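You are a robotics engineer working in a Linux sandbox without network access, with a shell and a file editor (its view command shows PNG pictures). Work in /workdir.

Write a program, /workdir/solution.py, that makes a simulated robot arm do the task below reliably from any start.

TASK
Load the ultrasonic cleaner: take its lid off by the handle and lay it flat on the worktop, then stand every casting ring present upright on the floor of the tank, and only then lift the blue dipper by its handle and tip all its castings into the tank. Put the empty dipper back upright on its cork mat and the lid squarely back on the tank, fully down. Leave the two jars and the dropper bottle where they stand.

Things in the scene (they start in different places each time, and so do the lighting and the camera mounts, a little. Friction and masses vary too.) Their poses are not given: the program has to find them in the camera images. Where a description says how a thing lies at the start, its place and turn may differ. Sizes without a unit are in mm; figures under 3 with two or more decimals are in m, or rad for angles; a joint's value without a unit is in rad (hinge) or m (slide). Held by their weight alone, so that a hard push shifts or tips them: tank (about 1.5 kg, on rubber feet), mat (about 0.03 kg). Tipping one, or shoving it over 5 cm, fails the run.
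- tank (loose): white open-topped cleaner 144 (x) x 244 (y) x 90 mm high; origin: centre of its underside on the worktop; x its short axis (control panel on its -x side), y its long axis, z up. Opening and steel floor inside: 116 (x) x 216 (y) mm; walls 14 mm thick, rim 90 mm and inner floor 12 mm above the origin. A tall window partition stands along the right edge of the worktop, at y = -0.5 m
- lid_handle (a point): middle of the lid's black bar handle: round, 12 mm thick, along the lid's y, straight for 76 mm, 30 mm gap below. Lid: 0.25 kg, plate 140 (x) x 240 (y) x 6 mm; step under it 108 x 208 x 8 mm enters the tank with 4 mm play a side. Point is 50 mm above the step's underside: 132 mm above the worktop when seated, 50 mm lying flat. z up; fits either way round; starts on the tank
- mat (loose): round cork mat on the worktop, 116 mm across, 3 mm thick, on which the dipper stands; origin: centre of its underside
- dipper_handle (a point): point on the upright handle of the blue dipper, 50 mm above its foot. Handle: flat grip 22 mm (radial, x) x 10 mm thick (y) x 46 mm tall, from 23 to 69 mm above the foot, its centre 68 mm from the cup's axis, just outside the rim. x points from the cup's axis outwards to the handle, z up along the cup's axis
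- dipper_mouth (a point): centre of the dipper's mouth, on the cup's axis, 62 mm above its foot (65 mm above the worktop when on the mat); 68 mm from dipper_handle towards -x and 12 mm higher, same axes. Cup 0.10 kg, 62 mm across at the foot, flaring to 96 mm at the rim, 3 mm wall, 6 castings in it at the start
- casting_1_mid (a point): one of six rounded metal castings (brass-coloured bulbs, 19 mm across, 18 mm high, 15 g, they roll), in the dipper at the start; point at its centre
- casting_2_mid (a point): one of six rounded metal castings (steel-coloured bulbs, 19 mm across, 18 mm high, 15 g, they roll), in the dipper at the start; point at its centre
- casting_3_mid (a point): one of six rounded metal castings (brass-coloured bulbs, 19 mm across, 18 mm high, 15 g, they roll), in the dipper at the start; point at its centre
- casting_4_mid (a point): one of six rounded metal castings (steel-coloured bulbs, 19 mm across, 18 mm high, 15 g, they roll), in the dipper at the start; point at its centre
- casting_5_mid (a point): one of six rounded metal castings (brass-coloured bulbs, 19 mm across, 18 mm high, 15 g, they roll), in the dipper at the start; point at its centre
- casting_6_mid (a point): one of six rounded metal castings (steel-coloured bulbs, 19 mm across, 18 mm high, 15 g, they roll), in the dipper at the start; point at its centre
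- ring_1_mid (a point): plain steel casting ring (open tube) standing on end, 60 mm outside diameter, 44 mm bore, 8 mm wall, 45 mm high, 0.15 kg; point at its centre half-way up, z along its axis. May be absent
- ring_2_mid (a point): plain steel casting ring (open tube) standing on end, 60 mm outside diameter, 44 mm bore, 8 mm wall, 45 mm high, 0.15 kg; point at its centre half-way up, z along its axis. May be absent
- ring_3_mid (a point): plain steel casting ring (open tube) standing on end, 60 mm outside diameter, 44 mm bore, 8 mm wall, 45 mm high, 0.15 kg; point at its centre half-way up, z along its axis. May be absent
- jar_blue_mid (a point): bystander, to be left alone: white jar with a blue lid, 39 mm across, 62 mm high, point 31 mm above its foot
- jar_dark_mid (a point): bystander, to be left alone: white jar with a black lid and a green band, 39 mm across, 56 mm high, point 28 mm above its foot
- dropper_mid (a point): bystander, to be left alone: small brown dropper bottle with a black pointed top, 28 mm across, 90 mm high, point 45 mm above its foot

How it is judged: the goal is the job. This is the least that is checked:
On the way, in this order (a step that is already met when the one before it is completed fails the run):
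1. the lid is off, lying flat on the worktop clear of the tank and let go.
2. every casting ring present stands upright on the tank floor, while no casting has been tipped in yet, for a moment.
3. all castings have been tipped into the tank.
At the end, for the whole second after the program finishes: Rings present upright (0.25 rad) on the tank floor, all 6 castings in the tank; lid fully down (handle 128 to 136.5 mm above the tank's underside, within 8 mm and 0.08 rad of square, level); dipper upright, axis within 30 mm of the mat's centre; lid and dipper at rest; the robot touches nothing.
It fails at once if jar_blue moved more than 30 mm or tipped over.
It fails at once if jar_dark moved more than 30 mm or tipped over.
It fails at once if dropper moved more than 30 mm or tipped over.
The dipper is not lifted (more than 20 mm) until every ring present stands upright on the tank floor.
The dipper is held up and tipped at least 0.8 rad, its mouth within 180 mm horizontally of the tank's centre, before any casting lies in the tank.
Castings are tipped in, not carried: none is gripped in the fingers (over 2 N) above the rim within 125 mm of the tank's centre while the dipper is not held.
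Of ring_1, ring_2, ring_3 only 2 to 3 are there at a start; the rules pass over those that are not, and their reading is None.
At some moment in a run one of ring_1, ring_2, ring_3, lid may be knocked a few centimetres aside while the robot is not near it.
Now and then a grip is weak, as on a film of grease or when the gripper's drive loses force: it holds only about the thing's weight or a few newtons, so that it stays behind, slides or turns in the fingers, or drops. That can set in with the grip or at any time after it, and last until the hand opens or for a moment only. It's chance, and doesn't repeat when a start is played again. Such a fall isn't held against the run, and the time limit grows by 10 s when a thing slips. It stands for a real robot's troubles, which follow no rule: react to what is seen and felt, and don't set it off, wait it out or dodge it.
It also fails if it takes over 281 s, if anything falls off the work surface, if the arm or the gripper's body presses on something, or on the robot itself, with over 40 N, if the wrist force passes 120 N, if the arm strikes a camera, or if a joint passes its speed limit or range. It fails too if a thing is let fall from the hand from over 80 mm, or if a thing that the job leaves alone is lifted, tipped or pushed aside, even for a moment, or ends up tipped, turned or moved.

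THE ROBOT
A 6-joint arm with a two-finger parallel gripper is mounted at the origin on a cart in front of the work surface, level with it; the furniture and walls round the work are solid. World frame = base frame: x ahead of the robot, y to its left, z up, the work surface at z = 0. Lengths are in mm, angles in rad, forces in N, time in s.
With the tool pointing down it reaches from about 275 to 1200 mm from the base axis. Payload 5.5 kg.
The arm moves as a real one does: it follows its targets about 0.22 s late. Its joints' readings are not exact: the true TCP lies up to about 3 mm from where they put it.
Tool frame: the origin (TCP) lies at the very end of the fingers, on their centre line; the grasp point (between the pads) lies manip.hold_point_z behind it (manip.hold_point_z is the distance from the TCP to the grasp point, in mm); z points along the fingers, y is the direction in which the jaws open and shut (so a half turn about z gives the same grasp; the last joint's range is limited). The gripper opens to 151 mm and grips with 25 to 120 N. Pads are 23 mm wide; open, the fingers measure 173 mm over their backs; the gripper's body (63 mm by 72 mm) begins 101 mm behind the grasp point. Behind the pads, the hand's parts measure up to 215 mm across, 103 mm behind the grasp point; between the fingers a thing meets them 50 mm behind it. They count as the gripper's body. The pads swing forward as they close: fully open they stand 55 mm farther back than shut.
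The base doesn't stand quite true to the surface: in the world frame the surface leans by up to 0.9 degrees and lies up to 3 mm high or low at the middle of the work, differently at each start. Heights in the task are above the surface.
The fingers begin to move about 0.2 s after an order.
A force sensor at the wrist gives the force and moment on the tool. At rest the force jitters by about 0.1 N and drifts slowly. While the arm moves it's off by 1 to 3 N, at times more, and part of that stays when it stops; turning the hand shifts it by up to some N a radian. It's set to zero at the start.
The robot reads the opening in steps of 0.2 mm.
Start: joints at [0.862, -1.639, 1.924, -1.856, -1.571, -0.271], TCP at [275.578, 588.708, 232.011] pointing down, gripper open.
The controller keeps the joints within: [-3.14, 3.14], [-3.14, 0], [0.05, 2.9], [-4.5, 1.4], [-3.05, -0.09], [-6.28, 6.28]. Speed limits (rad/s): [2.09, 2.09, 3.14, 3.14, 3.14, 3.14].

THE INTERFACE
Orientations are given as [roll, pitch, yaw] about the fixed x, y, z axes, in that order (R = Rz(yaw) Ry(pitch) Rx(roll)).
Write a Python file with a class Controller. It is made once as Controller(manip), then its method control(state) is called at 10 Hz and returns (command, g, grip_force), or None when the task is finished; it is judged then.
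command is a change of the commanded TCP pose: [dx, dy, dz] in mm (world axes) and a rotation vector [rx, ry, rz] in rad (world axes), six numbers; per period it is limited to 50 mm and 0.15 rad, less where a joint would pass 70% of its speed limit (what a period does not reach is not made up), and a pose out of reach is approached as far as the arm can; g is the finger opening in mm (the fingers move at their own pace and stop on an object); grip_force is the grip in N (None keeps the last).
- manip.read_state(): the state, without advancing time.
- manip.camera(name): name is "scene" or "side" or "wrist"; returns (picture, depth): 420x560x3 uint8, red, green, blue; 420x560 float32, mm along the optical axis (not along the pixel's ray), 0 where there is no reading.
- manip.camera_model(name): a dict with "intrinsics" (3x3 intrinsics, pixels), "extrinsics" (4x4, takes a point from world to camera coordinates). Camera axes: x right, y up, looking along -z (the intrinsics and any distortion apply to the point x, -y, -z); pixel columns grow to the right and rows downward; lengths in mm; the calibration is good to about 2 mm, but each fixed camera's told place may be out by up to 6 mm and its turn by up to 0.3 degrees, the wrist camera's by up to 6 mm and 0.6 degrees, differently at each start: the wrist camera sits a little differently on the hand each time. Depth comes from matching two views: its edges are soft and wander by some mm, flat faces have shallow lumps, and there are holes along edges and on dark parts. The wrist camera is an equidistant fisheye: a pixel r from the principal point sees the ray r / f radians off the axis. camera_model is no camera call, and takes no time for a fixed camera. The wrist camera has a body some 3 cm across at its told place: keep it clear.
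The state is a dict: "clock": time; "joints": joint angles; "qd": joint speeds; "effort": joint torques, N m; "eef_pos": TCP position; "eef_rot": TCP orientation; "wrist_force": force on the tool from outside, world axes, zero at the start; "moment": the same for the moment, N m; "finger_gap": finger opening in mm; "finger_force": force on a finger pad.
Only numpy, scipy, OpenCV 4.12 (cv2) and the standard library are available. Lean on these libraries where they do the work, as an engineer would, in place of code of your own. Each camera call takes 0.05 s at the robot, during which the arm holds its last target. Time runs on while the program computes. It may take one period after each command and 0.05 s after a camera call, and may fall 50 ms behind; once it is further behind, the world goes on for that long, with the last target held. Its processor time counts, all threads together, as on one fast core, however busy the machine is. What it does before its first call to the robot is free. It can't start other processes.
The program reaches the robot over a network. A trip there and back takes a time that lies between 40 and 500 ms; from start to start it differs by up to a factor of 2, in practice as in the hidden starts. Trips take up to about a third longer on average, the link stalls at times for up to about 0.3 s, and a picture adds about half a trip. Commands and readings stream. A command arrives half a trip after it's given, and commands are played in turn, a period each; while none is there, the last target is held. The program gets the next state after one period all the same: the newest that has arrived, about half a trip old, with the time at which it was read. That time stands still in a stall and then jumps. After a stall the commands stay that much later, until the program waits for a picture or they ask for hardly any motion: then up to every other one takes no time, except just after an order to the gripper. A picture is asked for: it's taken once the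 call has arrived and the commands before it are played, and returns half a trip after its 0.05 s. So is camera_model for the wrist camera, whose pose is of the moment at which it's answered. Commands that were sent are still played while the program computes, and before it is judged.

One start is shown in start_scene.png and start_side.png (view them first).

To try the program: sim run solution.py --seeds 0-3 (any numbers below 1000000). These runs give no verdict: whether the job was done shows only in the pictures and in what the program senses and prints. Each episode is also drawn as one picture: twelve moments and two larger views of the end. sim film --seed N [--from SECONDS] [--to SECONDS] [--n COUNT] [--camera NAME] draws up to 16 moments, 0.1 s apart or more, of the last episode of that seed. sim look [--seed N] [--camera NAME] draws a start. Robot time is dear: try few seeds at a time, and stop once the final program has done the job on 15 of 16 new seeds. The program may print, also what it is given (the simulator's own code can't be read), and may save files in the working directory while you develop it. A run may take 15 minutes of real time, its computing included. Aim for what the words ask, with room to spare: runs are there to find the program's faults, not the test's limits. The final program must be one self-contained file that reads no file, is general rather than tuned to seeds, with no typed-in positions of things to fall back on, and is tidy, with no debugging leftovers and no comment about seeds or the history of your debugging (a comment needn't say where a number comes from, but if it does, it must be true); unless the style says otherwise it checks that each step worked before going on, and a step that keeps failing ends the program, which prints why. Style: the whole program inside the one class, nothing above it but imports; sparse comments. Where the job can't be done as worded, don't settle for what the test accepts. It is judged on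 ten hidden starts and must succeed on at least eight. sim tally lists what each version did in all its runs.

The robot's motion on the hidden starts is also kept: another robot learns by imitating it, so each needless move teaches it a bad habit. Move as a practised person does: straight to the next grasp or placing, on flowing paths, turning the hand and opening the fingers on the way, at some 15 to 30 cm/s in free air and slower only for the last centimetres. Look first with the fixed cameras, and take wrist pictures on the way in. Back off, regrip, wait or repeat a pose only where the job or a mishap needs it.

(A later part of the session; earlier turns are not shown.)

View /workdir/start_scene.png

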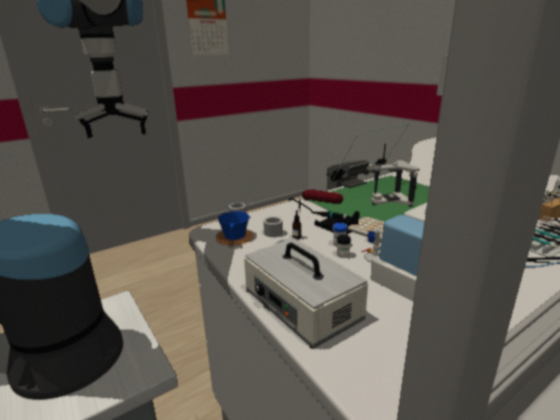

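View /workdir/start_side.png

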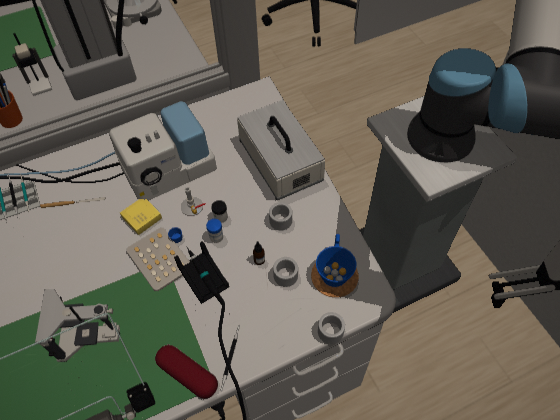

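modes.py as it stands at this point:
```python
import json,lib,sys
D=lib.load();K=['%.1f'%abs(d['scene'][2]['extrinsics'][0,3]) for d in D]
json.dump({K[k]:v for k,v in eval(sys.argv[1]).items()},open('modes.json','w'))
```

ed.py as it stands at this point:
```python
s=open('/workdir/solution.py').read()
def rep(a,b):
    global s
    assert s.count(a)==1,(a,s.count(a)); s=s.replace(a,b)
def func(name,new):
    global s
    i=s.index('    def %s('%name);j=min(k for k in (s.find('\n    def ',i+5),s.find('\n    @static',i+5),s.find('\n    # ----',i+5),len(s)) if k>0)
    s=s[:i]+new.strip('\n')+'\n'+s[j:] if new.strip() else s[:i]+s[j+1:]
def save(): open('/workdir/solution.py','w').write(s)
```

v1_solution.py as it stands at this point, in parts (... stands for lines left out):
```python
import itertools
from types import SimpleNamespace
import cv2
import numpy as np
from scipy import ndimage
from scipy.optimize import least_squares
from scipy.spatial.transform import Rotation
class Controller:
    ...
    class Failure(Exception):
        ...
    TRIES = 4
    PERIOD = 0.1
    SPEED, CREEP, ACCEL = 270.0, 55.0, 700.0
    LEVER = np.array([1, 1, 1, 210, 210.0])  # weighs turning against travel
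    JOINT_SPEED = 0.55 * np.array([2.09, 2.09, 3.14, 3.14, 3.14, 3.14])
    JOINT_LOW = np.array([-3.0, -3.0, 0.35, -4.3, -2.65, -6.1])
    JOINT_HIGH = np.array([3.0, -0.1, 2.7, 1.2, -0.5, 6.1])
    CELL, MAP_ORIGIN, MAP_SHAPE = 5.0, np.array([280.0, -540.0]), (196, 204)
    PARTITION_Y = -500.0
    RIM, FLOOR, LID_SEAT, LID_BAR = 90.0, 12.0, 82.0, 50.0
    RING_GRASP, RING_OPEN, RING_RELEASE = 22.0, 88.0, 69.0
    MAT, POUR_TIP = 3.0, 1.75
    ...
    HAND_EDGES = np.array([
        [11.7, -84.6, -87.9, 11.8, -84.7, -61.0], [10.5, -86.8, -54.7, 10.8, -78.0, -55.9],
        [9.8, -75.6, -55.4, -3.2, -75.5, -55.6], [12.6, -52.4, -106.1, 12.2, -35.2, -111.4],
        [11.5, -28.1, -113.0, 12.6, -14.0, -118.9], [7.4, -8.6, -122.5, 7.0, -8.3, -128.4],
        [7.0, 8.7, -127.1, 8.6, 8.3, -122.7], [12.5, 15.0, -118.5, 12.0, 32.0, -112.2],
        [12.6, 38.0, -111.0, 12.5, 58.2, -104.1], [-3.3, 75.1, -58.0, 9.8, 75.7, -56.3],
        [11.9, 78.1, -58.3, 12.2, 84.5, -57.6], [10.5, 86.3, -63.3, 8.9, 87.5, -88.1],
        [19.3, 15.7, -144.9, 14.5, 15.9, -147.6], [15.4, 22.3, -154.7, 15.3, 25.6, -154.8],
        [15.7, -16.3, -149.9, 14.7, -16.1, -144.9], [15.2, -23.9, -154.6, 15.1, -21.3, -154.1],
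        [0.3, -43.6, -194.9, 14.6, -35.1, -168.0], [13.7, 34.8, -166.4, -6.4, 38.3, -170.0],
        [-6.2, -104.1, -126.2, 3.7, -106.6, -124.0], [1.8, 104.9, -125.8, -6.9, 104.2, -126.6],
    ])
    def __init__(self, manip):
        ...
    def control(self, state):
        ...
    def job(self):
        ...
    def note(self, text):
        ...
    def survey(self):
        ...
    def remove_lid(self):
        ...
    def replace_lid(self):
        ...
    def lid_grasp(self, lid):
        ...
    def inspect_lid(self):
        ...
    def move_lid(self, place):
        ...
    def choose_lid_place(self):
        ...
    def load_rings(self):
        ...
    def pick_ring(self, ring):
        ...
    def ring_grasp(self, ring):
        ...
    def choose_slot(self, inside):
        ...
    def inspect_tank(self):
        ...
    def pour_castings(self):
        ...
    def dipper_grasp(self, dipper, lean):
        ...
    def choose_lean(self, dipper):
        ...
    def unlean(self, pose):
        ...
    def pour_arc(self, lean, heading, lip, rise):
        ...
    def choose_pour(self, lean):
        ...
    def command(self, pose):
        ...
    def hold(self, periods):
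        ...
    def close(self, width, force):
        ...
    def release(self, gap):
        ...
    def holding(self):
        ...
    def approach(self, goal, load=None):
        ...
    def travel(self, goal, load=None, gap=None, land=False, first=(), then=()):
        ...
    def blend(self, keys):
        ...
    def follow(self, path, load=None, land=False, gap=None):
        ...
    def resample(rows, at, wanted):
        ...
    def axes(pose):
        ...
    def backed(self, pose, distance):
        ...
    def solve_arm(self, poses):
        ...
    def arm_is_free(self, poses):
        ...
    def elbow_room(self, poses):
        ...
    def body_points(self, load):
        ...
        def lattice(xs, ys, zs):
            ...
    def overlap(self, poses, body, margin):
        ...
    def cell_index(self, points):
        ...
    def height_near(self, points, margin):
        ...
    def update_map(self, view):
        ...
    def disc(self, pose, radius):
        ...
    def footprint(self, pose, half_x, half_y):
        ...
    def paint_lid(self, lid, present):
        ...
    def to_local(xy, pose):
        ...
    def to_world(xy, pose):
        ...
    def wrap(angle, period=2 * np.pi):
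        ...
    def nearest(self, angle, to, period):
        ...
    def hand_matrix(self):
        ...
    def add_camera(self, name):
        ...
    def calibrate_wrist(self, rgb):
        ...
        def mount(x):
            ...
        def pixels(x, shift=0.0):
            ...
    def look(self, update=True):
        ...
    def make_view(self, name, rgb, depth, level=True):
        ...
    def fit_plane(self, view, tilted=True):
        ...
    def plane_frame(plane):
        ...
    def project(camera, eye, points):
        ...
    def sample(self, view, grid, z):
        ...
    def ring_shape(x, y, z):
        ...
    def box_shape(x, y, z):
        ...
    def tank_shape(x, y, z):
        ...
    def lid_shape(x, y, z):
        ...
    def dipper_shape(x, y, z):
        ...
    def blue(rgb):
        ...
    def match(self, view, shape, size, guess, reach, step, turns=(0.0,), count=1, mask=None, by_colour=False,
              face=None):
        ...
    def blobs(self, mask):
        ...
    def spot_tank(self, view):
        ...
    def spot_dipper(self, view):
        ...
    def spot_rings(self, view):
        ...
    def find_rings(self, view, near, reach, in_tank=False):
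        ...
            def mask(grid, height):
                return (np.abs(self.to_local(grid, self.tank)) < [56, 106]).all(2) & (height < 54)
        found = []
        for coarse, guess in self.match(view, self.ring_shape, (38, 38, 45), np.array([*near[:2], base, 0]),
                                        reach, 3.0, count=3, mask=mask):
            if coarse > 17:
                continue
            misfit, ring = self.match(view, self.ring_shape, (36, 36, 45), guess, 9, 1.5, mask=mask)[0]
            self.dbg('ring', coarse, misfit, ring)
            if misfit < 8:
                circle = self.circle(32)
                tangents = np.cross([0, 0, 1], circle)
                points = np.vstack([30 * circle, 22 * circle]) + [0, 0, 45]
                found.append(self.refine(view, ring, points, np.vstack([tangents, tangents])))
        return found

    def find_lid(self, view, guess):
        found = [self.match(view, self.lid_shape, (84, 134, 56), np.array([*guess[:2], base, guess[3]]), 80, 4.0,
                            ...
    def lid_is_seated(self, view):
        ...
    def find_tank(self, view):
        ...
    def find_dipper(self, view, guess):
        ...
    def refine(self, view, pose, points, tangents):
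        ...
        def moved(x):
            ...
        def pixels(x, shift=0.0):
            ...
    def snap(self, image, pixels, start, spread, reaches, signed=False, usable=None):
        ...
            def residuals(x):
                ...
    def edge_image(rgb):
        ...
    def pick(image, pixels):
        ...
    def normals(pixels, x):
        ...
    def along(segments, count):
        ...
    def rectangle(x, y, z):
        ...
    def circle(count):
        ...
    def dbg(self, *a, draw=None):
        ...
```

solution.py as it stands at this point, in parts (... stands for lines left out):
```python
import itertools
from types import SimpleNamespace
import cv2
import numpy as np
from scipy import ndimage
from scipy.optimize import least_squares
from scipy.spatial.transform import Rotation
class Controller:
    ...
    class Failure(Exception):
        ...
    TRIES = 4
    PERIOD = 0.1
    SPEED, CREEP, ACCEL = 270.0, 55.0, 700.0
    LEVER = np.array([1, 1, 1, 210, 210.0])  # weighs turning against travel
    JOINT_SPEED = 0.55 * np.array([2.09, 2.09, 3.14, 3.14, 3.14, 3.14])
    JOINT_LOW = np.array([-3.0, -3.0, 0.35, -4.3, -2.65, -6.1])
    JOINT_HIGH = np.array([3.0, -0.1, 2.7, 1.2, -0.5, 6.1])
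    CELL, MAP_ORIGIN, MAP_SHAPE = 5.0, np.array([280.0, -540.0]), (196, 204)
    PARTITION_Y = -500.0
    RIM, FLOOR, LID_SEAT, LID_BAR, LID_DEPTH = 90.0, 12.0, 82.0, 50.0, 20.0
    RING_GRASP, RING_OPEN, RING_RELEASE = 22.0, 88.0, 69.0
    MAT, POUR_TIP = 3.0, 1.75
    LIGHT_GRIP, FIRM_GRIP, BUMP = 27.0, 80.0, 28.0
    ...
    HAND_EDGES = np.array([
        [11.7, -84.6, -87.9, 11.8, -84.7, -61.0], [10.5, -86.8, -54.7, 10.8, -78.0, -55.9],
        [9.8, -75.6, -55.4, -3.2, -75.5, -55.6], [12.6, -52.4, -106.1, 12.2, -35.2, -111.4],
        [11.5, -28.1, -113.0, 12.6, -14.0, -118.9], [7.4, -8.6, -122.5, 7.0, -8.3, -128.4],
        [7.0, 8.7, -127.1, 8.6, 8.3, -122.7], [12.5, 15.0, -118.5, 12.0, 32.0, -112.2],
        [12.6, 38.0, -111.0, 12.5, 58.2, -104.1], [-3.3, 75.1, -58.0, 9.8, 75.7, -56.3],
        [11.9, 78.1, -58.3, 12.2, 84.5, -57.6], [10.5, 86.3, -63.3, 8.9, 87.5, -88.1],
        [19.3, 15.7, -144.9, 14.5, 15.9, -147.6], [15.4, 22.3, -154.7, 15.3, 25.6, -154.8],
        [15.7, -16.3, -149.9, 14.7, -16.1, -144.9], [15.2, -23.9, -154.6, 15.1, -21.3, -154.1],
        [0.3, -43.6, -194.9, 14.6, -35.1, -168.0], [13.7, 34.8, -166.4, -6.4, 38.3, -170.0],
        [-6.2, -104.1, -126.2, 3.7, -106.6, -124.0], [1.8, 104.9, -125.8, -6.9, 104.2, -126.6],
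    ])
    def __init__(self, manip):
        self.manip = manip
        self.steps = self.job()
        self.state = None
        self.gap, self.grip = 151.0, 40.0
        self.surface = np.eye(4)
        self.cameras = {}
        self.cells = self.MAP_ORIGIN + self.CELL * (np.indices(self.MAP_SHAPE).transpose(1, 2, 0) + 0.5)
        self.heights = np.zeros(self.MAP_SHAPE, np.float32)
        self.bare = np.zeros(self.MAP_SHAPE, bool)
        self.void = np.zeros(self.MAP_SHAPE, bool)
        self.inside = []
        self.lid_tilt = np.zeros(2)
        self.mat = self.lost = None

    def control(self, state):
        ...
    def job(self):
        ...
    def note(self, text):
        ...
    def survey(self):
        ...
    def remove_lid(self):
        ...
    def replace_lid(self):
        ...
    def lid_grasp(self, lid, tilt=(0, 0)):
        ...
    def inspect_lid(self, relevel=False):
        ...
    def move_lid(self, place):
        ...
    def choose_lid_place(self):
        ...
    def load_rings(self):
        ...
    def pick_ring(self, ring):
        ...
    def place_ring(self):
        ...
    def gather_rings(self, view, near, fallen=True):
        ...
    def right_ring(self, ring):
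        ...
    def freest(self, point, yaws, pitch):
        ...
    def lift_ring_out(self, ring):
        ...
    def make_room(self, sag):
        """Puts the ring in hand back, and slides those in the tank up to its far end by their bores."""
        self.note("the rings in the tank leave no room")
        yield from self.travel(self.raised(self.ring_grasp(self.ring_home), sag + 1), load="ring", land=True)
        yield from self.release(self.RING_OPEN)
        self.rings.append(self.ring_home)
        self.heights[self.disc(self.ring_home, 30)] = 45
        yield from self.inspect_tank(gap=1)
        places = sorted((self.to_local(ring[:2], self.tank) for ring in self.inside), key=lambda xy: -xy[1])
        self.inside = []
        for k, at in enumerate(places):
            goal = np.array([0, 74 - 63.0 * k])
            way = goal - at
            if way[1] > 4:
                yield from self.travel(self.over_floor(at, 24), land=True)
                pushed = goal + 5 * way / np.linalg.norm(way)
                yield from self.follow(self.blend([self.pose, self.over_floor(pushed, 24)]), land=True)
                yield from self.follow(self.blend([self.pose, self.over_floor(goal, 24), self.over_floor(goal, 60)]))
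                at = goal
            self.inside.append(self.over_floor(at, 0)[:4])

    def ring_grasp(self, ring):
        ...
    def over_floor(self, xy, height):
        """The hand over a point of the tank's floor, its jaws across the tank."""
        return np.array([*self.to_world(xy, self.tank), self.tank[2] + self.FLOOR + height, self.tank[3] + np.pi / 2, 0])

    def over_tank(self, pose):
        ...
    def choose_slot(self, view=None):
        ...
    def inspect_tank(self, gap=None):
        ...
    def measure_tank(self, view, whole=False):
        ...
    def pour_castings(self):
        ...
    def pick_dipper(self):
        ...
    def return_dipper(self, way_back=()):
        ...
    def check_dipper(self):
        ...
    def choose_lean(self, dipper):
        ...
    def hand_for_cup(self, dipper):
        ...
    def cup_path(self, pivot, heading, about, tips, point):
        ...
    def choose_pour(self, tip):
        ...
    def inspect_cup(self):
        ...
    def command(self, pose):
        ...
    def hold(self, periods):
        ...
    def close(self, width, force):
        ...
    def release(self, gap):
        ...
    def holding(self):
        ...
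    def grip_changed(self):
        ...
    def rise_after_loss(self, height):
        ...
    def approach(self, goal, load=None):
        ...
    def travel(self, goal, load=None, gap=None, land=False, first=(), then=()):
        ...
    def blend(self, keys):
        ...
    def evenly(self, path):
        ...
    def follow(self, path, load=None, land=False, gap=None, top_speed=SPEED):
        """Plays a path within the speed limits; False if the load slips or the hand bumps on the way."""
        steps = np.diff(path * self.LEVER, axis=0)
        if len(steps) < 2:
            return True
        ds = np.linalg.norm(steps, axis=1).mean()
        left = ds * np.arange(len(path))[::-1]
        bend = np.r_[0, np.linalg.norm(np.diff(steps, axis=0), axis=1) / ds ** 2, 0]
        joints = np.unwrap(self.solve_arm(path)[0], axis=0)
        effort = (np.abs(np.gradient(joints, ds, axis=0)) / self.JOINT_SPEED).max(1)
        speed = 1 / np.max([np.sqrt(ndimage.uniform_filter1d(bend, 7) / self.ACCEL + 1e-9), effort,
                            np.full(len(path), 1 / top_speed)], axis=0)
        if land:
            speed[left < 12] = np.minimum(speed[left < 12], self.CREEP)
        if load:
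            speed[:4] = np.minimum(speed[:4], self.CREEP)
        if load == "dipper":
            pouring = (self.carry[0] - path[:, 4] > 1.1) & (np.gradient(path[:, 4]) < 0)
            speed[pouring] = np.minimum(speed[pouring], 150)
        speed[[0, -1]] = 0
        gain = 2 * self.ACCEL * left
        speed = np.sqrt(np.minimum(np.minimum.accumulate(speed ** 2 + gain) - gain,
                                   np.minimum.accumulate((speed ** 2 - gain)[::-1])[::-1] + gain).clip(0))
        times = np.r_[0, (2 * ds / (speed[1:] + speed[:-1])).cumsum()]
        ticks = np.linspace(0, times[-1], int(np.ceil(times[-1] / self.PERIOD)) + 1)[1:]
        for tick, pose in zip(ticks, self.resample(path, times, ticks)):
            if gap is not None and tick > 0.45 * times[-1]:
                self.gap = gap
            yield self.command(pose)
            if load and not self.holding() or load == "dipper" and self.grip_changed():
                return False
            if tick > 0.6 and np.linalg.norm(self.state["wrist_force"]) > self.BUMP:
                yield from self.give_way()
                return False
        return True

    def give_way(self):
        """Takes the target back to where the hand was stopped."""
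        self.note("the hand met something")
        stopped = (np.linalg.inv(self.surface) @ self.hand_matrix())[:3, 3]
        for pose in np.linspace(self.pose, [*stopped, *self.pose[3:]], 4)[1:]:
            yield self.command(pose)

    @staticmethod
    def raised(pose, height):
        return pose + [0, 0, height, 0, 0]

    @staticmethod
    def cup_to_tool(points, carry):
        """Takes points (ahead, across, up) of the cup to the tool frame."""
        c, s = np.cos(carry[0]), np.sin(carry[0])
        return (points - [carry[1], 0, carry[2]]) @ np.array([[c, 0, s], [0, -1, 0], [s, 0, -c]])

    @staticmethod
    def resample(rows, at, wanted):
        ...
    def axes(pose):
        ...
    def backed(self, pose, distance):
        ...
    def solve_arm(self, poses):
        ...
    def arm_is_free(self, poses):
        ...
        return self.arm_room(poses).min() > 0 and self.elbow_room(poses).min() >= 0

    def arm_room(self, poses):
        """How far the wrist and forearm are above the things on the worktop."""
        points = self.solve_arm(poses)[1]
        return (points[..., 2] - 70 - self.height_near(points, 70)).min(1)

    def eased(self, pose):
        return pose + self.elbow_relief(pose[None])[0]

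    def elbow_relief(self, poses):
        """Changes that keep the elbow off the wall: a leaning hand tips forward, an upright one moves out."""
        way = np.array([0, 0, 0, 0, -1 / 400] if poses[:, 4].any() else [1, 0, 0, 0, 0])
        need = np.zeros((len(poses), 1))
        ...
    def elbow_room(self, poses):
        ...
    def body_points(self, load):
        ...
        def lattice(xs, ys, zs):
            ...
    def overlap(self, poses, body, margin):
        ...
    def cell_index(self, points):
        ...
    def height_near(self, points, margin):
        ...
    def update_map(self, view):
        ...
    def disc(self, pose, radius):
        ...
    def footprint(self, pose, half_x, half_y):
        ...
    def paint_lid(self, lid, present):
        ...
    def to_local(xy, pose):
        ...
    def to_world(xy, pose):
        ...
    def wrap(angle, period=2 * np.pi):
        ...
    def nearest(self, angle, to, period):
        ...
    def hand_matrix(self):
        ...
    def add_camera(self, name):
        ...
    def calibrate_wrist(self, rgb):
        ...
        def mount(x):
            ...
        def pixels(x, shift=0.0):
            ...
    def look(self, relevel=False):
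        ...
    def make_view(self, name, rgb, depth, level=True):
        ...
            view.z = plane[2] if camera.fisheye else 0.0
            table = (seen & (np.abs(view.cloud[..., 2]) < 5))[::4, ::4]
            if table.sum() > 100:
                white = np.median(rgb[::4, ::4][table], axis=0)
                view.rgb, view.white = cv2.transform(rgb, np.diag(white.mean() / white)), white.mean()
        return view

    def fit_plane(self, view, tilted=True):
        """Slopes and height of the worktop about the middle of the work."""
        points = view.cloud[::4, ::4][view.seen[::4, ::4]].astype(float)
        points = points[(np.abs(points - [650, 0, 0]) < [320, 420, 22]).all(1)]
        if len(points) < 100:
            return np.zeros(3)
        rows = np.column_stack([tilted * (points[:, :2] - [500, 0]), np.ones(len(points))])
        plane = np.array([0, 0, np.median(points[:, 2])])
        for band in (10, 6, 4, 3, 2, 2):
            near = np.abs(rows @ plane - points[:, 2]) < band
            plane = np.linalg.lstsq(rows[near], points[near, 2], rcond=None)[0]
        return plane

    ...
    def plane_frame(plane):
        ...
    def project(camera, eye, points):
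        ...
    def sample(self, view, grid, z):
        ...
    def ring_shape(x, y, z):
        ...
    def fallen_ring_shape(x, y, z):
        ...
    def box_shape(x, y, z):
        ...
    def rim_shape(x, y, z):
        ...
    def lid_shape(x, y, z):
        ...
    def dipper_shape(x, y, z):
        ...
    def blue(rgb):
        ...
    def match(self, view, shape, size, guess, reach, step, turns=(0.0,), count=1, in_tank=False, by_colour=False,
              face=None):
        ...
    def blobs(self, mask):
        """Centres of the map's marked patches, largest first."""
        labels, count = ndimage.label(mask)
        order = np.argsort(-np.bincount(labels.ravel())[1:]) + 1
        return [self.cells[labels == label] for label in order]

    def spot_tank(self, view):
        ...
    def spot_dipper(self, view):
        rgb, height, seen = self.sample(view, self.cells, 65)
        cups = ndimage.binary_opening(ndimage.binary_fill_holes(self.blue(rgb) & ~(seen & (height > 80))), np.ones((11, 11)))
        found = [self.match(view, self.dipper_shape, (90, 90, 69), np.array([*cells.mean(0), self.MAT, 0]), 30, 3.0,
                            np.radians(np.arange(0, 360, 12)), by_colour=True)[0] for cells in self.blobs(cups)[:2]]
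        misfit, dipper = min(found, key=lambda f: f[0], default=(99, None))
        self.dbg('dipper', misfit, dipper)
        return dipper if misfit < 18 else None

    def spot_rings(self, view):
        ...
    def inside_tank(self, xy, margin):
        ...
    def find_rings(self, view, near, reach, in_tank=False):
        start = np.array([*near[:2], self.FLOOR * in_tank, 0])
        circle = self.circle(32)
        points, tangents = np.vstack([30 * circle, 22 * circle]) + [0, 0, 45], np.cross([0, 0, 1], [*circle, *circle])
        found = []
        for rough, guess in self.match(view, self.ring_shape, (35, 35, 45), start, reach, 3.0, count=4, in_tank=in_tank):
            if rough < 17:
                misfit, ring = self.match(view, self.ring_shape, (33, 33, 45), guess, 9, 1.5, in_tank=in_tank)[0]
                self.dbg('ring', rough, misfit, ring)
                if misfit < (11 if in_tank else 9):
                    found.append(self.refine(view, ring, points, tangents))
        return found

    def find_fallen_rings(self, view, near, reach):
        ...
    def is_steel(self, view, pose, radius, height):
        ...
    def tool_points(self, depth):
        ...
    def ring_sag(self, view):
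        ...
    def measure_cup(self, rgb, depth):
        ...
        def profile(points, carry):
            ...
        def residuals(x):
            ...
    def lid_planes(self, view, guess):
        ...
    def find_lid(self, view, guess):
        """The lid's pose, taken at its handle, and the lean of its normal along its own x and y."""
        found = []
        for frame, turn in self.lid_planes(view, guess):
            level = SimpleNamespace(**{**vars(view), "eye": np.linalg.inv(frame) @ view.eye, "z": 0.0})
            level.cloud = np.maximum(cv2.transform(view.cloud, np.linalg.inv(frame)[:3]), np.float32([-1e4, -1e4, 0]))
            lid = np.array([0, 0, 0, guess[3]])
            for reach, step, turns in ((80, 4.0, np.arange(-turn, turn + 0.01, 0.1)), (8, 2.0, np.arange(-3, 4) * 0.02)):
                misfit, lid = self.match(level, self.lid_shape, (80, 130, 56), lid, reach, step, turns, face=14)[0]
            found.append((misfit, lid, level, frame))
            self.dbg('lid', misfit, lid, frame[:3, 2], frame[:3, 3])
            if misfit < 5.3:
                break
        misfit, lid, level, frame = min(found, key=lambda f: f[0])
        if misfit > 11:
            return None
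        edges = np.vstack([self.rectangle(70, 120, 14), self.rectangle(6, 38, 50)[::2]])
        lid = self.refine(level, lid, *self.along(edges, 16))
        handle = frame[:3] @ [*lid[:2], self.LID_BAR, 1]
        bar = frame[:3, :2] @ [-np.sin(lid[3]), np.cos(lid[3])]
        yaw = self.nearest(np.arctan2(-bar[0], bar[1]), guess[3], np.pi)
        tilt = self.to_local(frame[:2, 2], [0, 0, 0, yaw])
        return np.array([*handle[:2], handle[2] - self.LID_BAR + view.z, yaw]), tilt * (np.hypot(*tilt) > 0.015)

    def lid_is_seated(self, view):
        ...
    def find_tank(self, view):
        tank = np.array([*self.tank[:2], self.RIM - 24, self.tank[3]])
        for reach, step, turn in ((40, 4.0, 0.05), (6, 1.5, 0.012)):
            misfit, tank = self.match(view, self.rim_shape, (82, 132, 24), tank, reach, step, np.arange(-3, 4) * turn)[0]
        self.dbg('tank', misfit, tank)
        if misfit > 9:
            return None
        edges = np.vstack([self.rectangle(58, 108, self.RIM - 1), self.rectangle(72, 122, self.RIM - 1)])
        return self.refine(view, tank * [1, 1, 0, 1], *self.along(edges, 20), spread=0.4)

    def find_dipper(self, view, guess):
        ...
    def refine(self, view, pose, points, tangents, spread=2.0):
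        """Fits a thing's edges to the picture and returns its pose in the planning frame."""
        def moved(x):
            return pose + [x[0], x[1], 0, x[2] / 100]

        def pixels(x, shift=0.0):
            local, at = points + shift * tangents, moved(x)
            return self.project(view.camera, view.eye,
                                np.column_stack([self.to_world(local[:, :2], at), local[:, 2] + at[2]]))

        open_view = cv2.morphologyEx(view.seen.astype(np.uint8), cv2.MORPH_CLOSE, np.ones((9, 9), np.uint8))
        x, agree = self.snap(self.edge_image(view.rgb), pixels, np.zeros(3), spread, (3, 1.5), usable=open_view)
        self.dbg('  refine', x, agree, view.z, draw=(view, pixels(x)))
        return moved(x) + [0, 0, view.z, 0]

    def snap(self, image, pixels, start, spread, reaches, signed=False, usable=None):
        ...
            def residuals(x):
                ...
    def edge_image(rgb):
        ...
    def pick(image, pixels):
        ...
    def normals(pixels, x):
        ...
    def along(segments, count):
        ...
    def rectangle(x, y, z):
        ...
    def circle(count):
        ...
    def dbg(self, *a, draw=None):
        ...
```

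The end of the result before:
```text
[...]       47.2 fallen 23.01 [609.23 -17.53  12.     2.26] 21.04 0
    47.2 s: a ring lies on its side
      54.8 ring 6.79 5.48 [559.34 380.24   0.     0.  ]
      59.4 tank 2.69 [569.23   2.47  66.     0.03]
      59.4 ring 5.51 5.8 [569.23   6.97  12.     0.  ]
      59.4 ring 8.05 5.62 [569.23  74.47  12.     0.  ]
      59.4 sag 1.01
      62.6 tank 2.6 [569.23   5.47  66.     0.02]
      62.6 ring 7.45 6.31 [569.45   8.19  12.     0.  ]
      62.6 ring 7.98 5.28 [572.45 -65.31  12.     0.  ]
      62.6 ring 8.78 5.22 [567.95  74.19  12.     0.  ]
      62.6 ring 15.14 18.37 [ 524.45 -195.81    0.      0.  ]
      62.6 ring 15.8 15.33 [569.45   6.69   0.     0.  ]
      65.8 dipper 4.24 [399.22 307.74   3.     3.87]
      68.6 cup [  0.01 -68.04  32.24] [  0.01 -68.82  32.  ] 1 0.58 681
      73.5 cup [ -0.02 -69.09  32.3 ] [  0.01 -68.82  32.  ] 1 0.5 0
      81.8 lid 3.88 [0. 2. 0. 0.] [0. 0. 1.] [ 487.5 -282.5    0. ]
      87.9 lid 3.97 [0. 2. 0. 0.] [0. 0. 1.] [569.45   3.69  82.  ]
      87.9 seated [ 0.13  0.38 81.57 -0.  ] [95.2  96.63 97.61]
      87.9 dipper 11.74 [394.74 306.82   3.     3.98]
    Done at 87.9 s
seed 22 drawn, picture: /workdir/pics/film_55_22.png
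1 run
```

```bash
cd /workdir && sim film --seed 22 --from 71.6 --to 77.6 --n 12 --camera side; sim film --seed 14 --from 54 --to 60 --n 12 --camera side
```

```text
picture: /workdir/pics/part_9_22.png
picture: /workdir/pics/part_10_14.png
```

View /workdir/pics/part_9_22.png

View /workdir/pics/part_10_14.png

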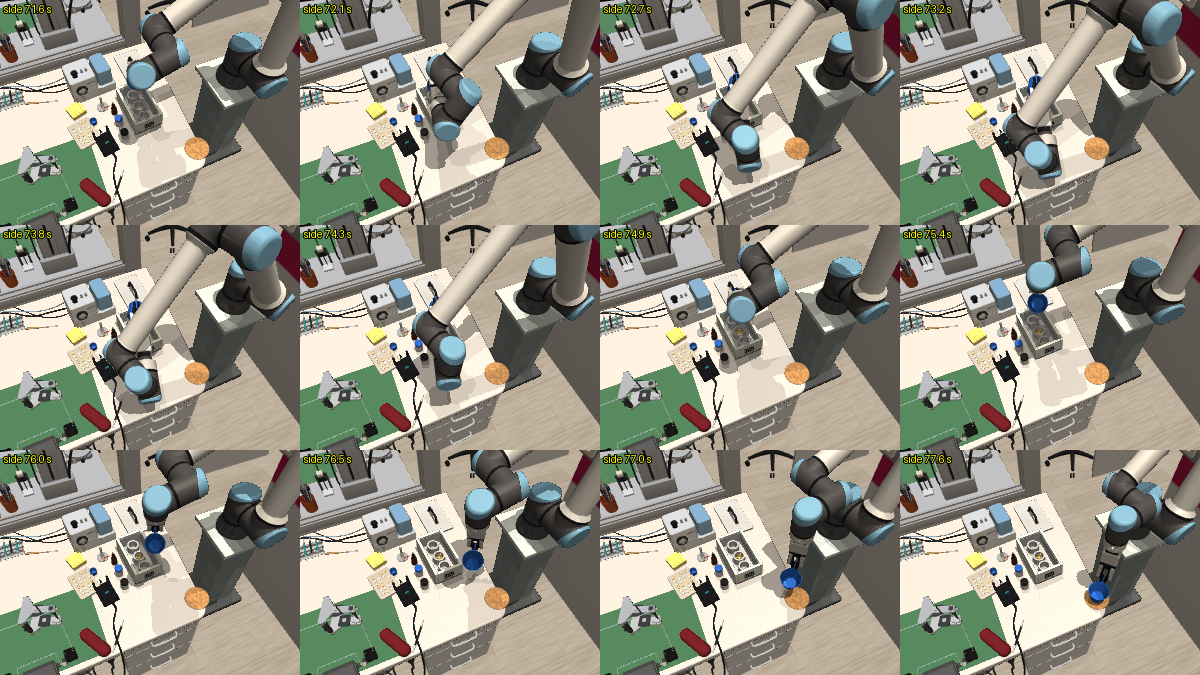

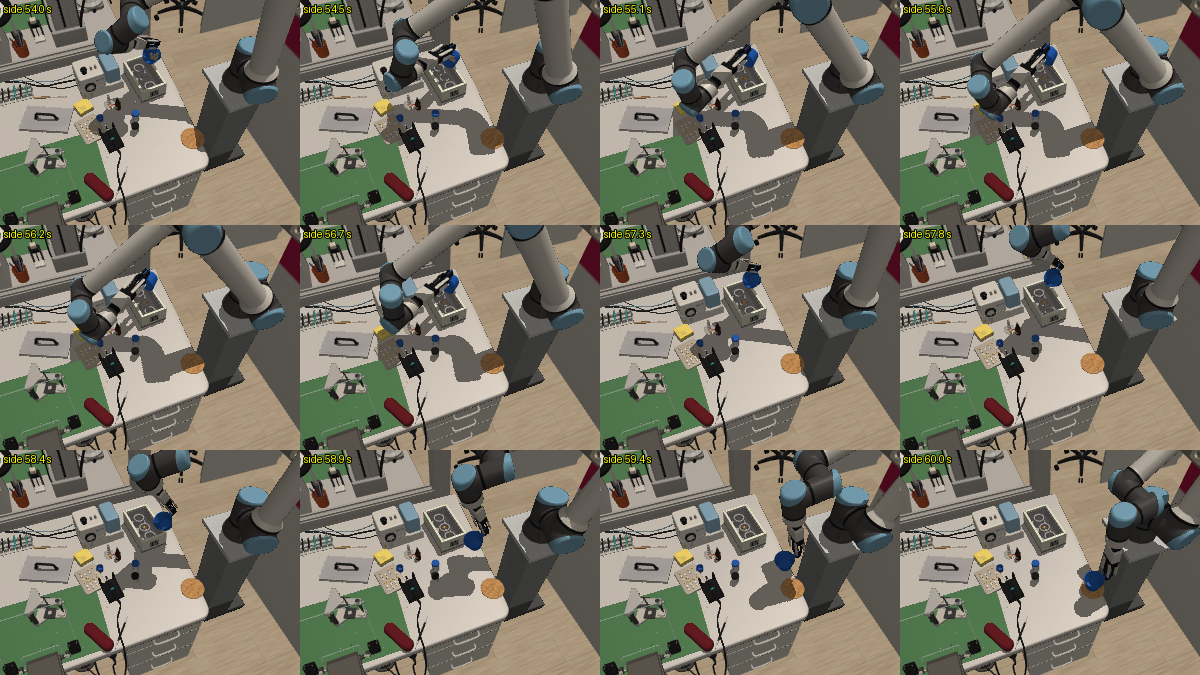

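```bash
cd /workdir && export OMP_NUM_THREADS=1 OPENBLAS_NUM_THREADS=1; python3 modes.py "{}"; cp solution.py v2_solution_dbg.py; python3 - <<'E'
import re
s=open('solution.py').read()
s=re.sub(r"\n *self\.dbg\(.*",'',s)
s=s[:s.index("\n    def dbg")].rstrip()+'\n'
def rep(a,b):
    global s
    assert s.count(a)==1,a; s=s.replace(a,b)
rep("x, agree = self.snap(self.edge_image(view.rgb)","x, _ = self.snap(self.edge_image(view.rgb)")
rep("labels, count = ndimage.label(mask)","labels, _ = ndimage.label(mask)")
rep('"""Centres of the map\'s marked patches, largest first."""','"""The cells of each marked patch of the map, largest first."""')
rep('''        cups = ndimage.binary_opening(ndimage.binary_fill_holes(self.blue(rgb) & ~(seen & (height > 80))), np.ones((11, 11)))
''','''        low_and_blue = self.blue(rgb) & ~(seen & (height > 80))
        cups = ndimage.binary_opening(ndimage.binary_fill_holes(low_and_blue), np.ones((11, 11)))
''')
rep('''        return np.array([*self.to_world(xy, self.tank), self.tank[2] + self.FLOOR + height, self.tank[3] + np.pi / 2, 0])
''','''        floor = self.tank[2] + self.FLOOR
        return np.array([*self.to_world(xy, self.tank), floor + height, self.tank[3] + np.pi / 2, 0])
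''')
rep('''        """Tips''','''        """Tips''') if False else None
rep('''        """A leaning hand''','') if False else None
rep('''    def eased(self, pose):
''','''    def eased(self, pose):
''')
rep('''        """Puts the ring in hand back,''','''        """Puts the ring in hand back,''')
open('solution.py','w').write(s)
E
awk 'length>120{print FILENAME": "FNR": "length}' solution.py; grep -n "dbg\|seed" solution.py; python3 -m pyflakes solution.py 2>&1 | head; python3 - <<'E'
import ast,re
s=open('/workdir/solution.py').read();t=ast.parse(s)
c=[n for n in t.body if isinstance(n,ast.ClassDef)][0]
for f in c.body:
    if isinstance(f,ast.FunctionDef):
        if len(re.findall(r'\b'+f.name+r'\b',s))<2:print('unused',f.name)
        st={n.id for n in ast.walk(f) if isinstance(n,ast.Name) and isinstance(n.ctx,ast.Store)}|{a.arg for a in f.args.args}
        ld={n.id for n in ast.walk(f) if isinstance(n,ast.Name) and isinstance(n.ctx,ast.Load)}
        if st-ld-{'_'}:print(f.name,st-ld-{'_'})
    if isinstance(f,ast.Assign):
        for n in ast.walk(f.targets[0]):
            if isinstance(n,ast.Name) and len(re.findall(r'\b'+n.id+r'\b',s))<2:print('unused',n.id)
print(sorted({n.attr for n in ast.walk(c) if isinstance(n,ast.Attribute) and isinstance(n.ctx,ast.Store) and getattr(n.value,'id','')=='self'}))
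E
```

```text
solution.py: 1129: 121
solution.py: 1227: 121
solution.py: 1254: 121
unused __init__
unused control
fit_plane {'self'}
ring_shape {'z'}
box_shape {'z'}
rim_shape {'z'}
['bare', 'cameras', 'carry', 'cells', 'dipper', 'dipper_spotted', 'felt', 'gap', 'grip', 'heights', 'inside', 'lid', 'lid_place', 'lid_tilt', 'lost', 'manip', 'mat', 'mount', 'pose', 'ring_home', 'rings', 'sent', 'state', 'steps', 'surface', 'tank', 'void', 'wall', 'width']
```

```bash
cd /workdir && export OMP_NUM_THREADS=1 OPENBLAS_NUM_THREADS=1; python3 - <<'E'
from ed import *
rep('''        self.state = None
        self.gap, self.grip = 151.0, 40.0
        self.surface = np.eye(4)
        self.cameras = {}
''','''        self.state = self.felt = self.pose = self.sent = None
        self.gap, self.grip = 151.0, 40.0
        self.width = self.carry = self.lost = None
        self.surface = np.eye(4)
        self.cameras, self.mount, self.wall = {}, None, None
''')
rep('''        self.inside = []
        self.lid_tilt = np.zeros(2)
        self.mat = self.lost = None
''','''        self.tank = self.dipper = self.dipper_spotted = self.mat = None
        self.lid, self.lid_tilt, self.lid_place = None, np.zeros(2), None
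        self.rings, self.inside, self.ring_home = [], [], None
''')
rep('''        points, tangents = np.vstack([30 * circle, 22 * circle]) + [0, 0, 45], np.cross([0, 0, 1], [*circle, *circle])
        found = []
        for rough, guess in self.match(view, self.ring_shape, (35, 35, 45), start, reach, 3.0, count=4, in_tank=in_tank):
''','''        points = np.vstack([30 * circle, 22 * circle]) + [0, 0, 45]
        tangents = np.cross([0, 0, 1], [*circle, *circle])
        candidates = self.match(view, self.ring_shape, (35, 35, 45), start, reach, 3.0, count=4, in_tank=in_tank)
        found = []
        for rough, guess in candidates:
''')
rep('''            for reach, step, turns in ((80, 4.0, np.arange(-turn, turn + 0.01, 0.1)), (8, 2.0, np.arange(-3, 4) * 0.02)):
''','''            coarse, fine = np.arange(-turn, turn + 0.01, 0.1), np.arange(-3, 4) * 0.02
            for reach, step, turns in ((80, 4.0, coarse), (8, 2.0, fine)):
''')
rep('''            misfit, tank = self.match(view, self.rim_shape, (82, 132, 24), tank, reach, step, np.arange(-3, 4) * turn)[0]
''','''            turns = np.arange(-3, 4) * turn
            misfit, tank = self.match(view, self.rim_shape, (82, 132, 24), tank, reach, step, turns)[0]
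''')
rep('''    def fit_plane(self, view, tilted=True):''','''    @staticmethod
    def fit_plane(view, tilted=True):''')
rep('''        """Plays a path within the speed limits; False if the load slips or the hand bumps on the way."""''','''        """Plays a path within the speed limits; False if the load slips or the hand bumps on the way."""''')
save()
E
python3 dry.py 3 14 | cut -c1-60; sim run solution.py --seeds 100-103 2>&1 | tee -a final.log
```

```text
Done at 54.1 s
3 elbow -0 arm 40 q5 -2.31 -1.55 q6 2.3 qd 0.45 zmax 224 cpu
Done at 61.7 s
14 elbow -1 arm 16 q5 -2.56 -1.53 q6 3.0 qd 0.55 zmax 273 cp
402 [339.42 233.68  57.02   0.    -0.08] -0.0
403 [339.42 233.68  57.02   0.    -0.08] -0.0
404 [339.42 233.68  57.02   0.    -0.08] -0.0
405 [339.42 233.68  57.02   0.    -0.08] -0.0
406 [339.42 233.68  60.12   0.    -0.08] -0.0
407 [339.42 233.68  66.12   0.    -0.09] -1.0
408 [339.42 233.68  77.77   0.    -0.11] -1.0
409 [339.43 233.62  96.01   0.    -0.14] -1.0
508 [339.46 233.66  87.25   0.    -0.13] -0.0
seed 100: ran (65.55 s, 2.46 s of it while the program computed)
  peaks (forces smoothed over 0.04 s; joint_speed as a share of its limit): {'wrist_N': 13.65, 'joint_speed': 0.48}
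  printed:
    Done at 63.6 s
seed 101: ran (75.62 s, 2.98 s of it while the program computed)
  peaks (forces smoothed over 0.04 s; joint_speed as a share of its limit): {'wrist_N': 11.91, 'joint_speed': 0.45}
  printed:
    64.5 s: the lid slipped out
    65.6 s: the lid is not seated
    Done at 73.8 s
seed 102: ran (58.13 s, 2.59 s of it while the program computed)
  peaks (forces smoothed over 0.04 s; joint_speed as a share of its limit): {'wrist_N': 37.01, 'joint_speed': 0.43}
  printed:
    29.6 s: no ring stands here
    Done at 56.3 s
seed 103: ran (63.51 s, 2.58 s of it while the program computed)
  peaks (forces smoothed over 0.04 s; joint_speed as a share of its limit): {'wrist_N': 12.67, 'joint_speed': 0.43}
  printed:
    7.9 s: the lid slipped out
    48.0 s: the dipper shifted in the fingers
    Done at 61.6 s
seed 100 drawn, picture: /workdir/pics/film_59_100.png
seed 101 drawn, picture: /workdir/pics/film_59_101.png
seed 102 drawn, picture: /workdir/pics/film_59_102.png
seed 103 drawn, picture: /workdir/pics/film_59_103.png
4 run
```

View /workdir/pics/film_59_102.png

View /workdir/pics/film_59_103.png

```bash
cd /workdir && sim film --seed 100 --from 54 --to 54 --n 1 --camera side; python3 -c "
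import cv2,glob,os;f=max(glob.glob('pics/*'),key=os.path.getmtime);print(f,cv2.imread(f).shape)"
```

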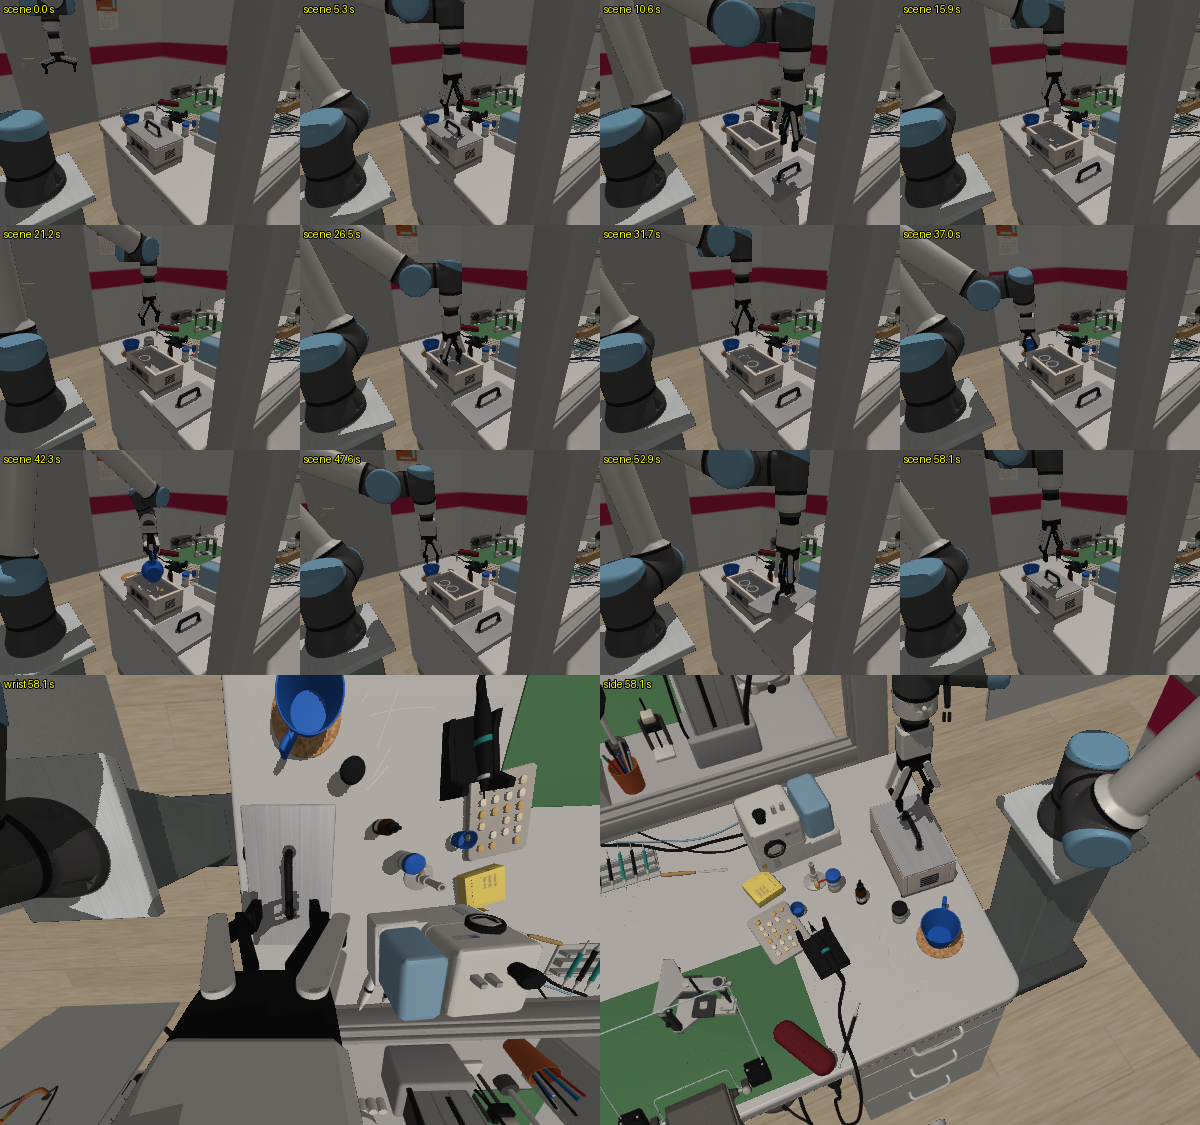

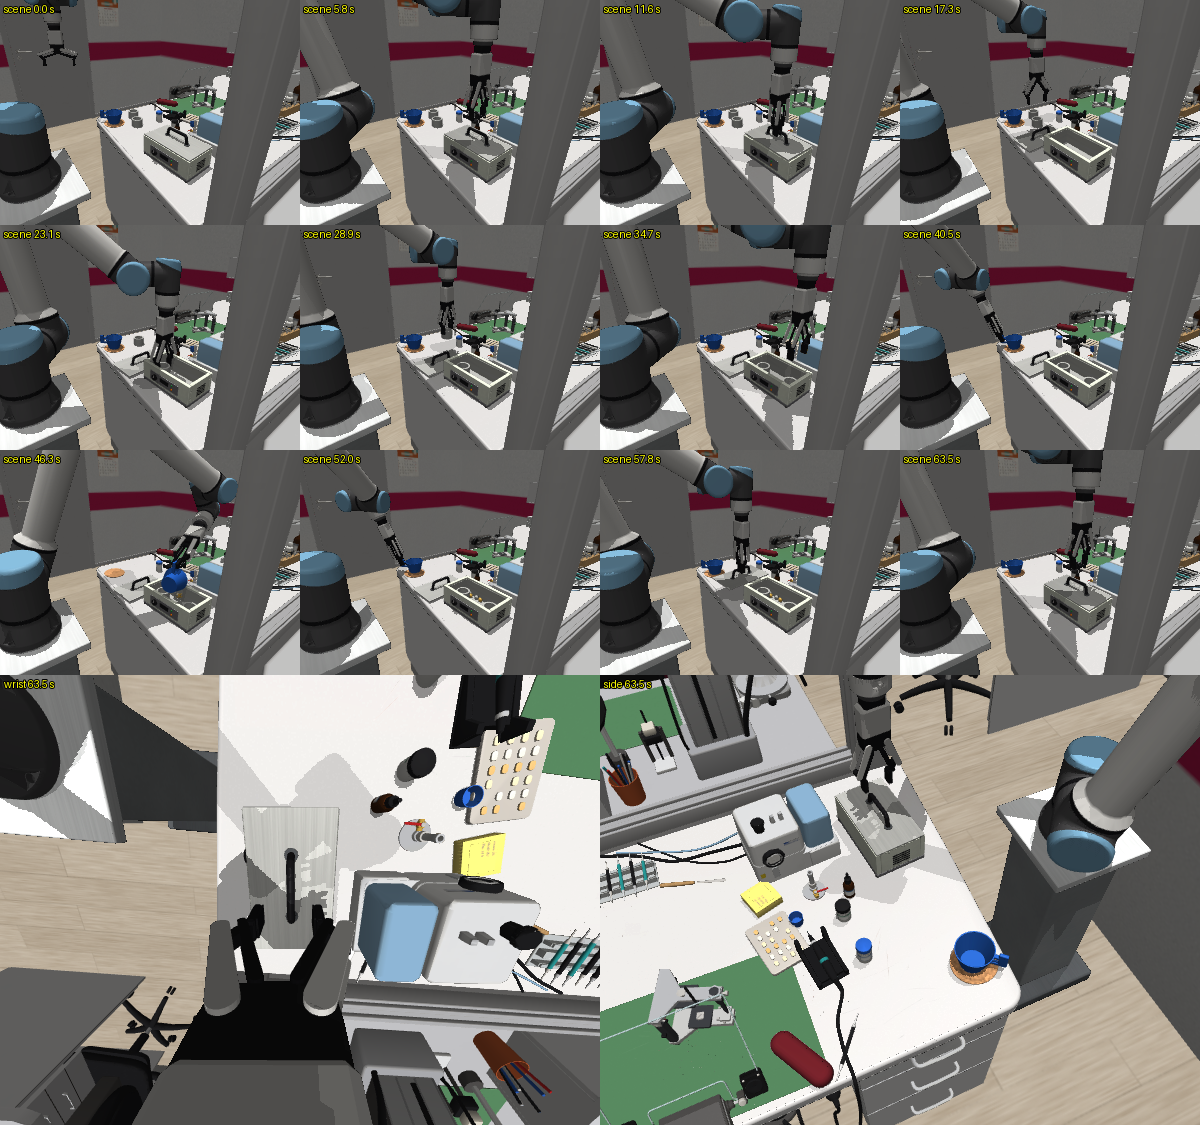

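```text
picture: /workdir/pics/part_11_100.png
pics/part_11_100.png (450, 1200, 3)
```

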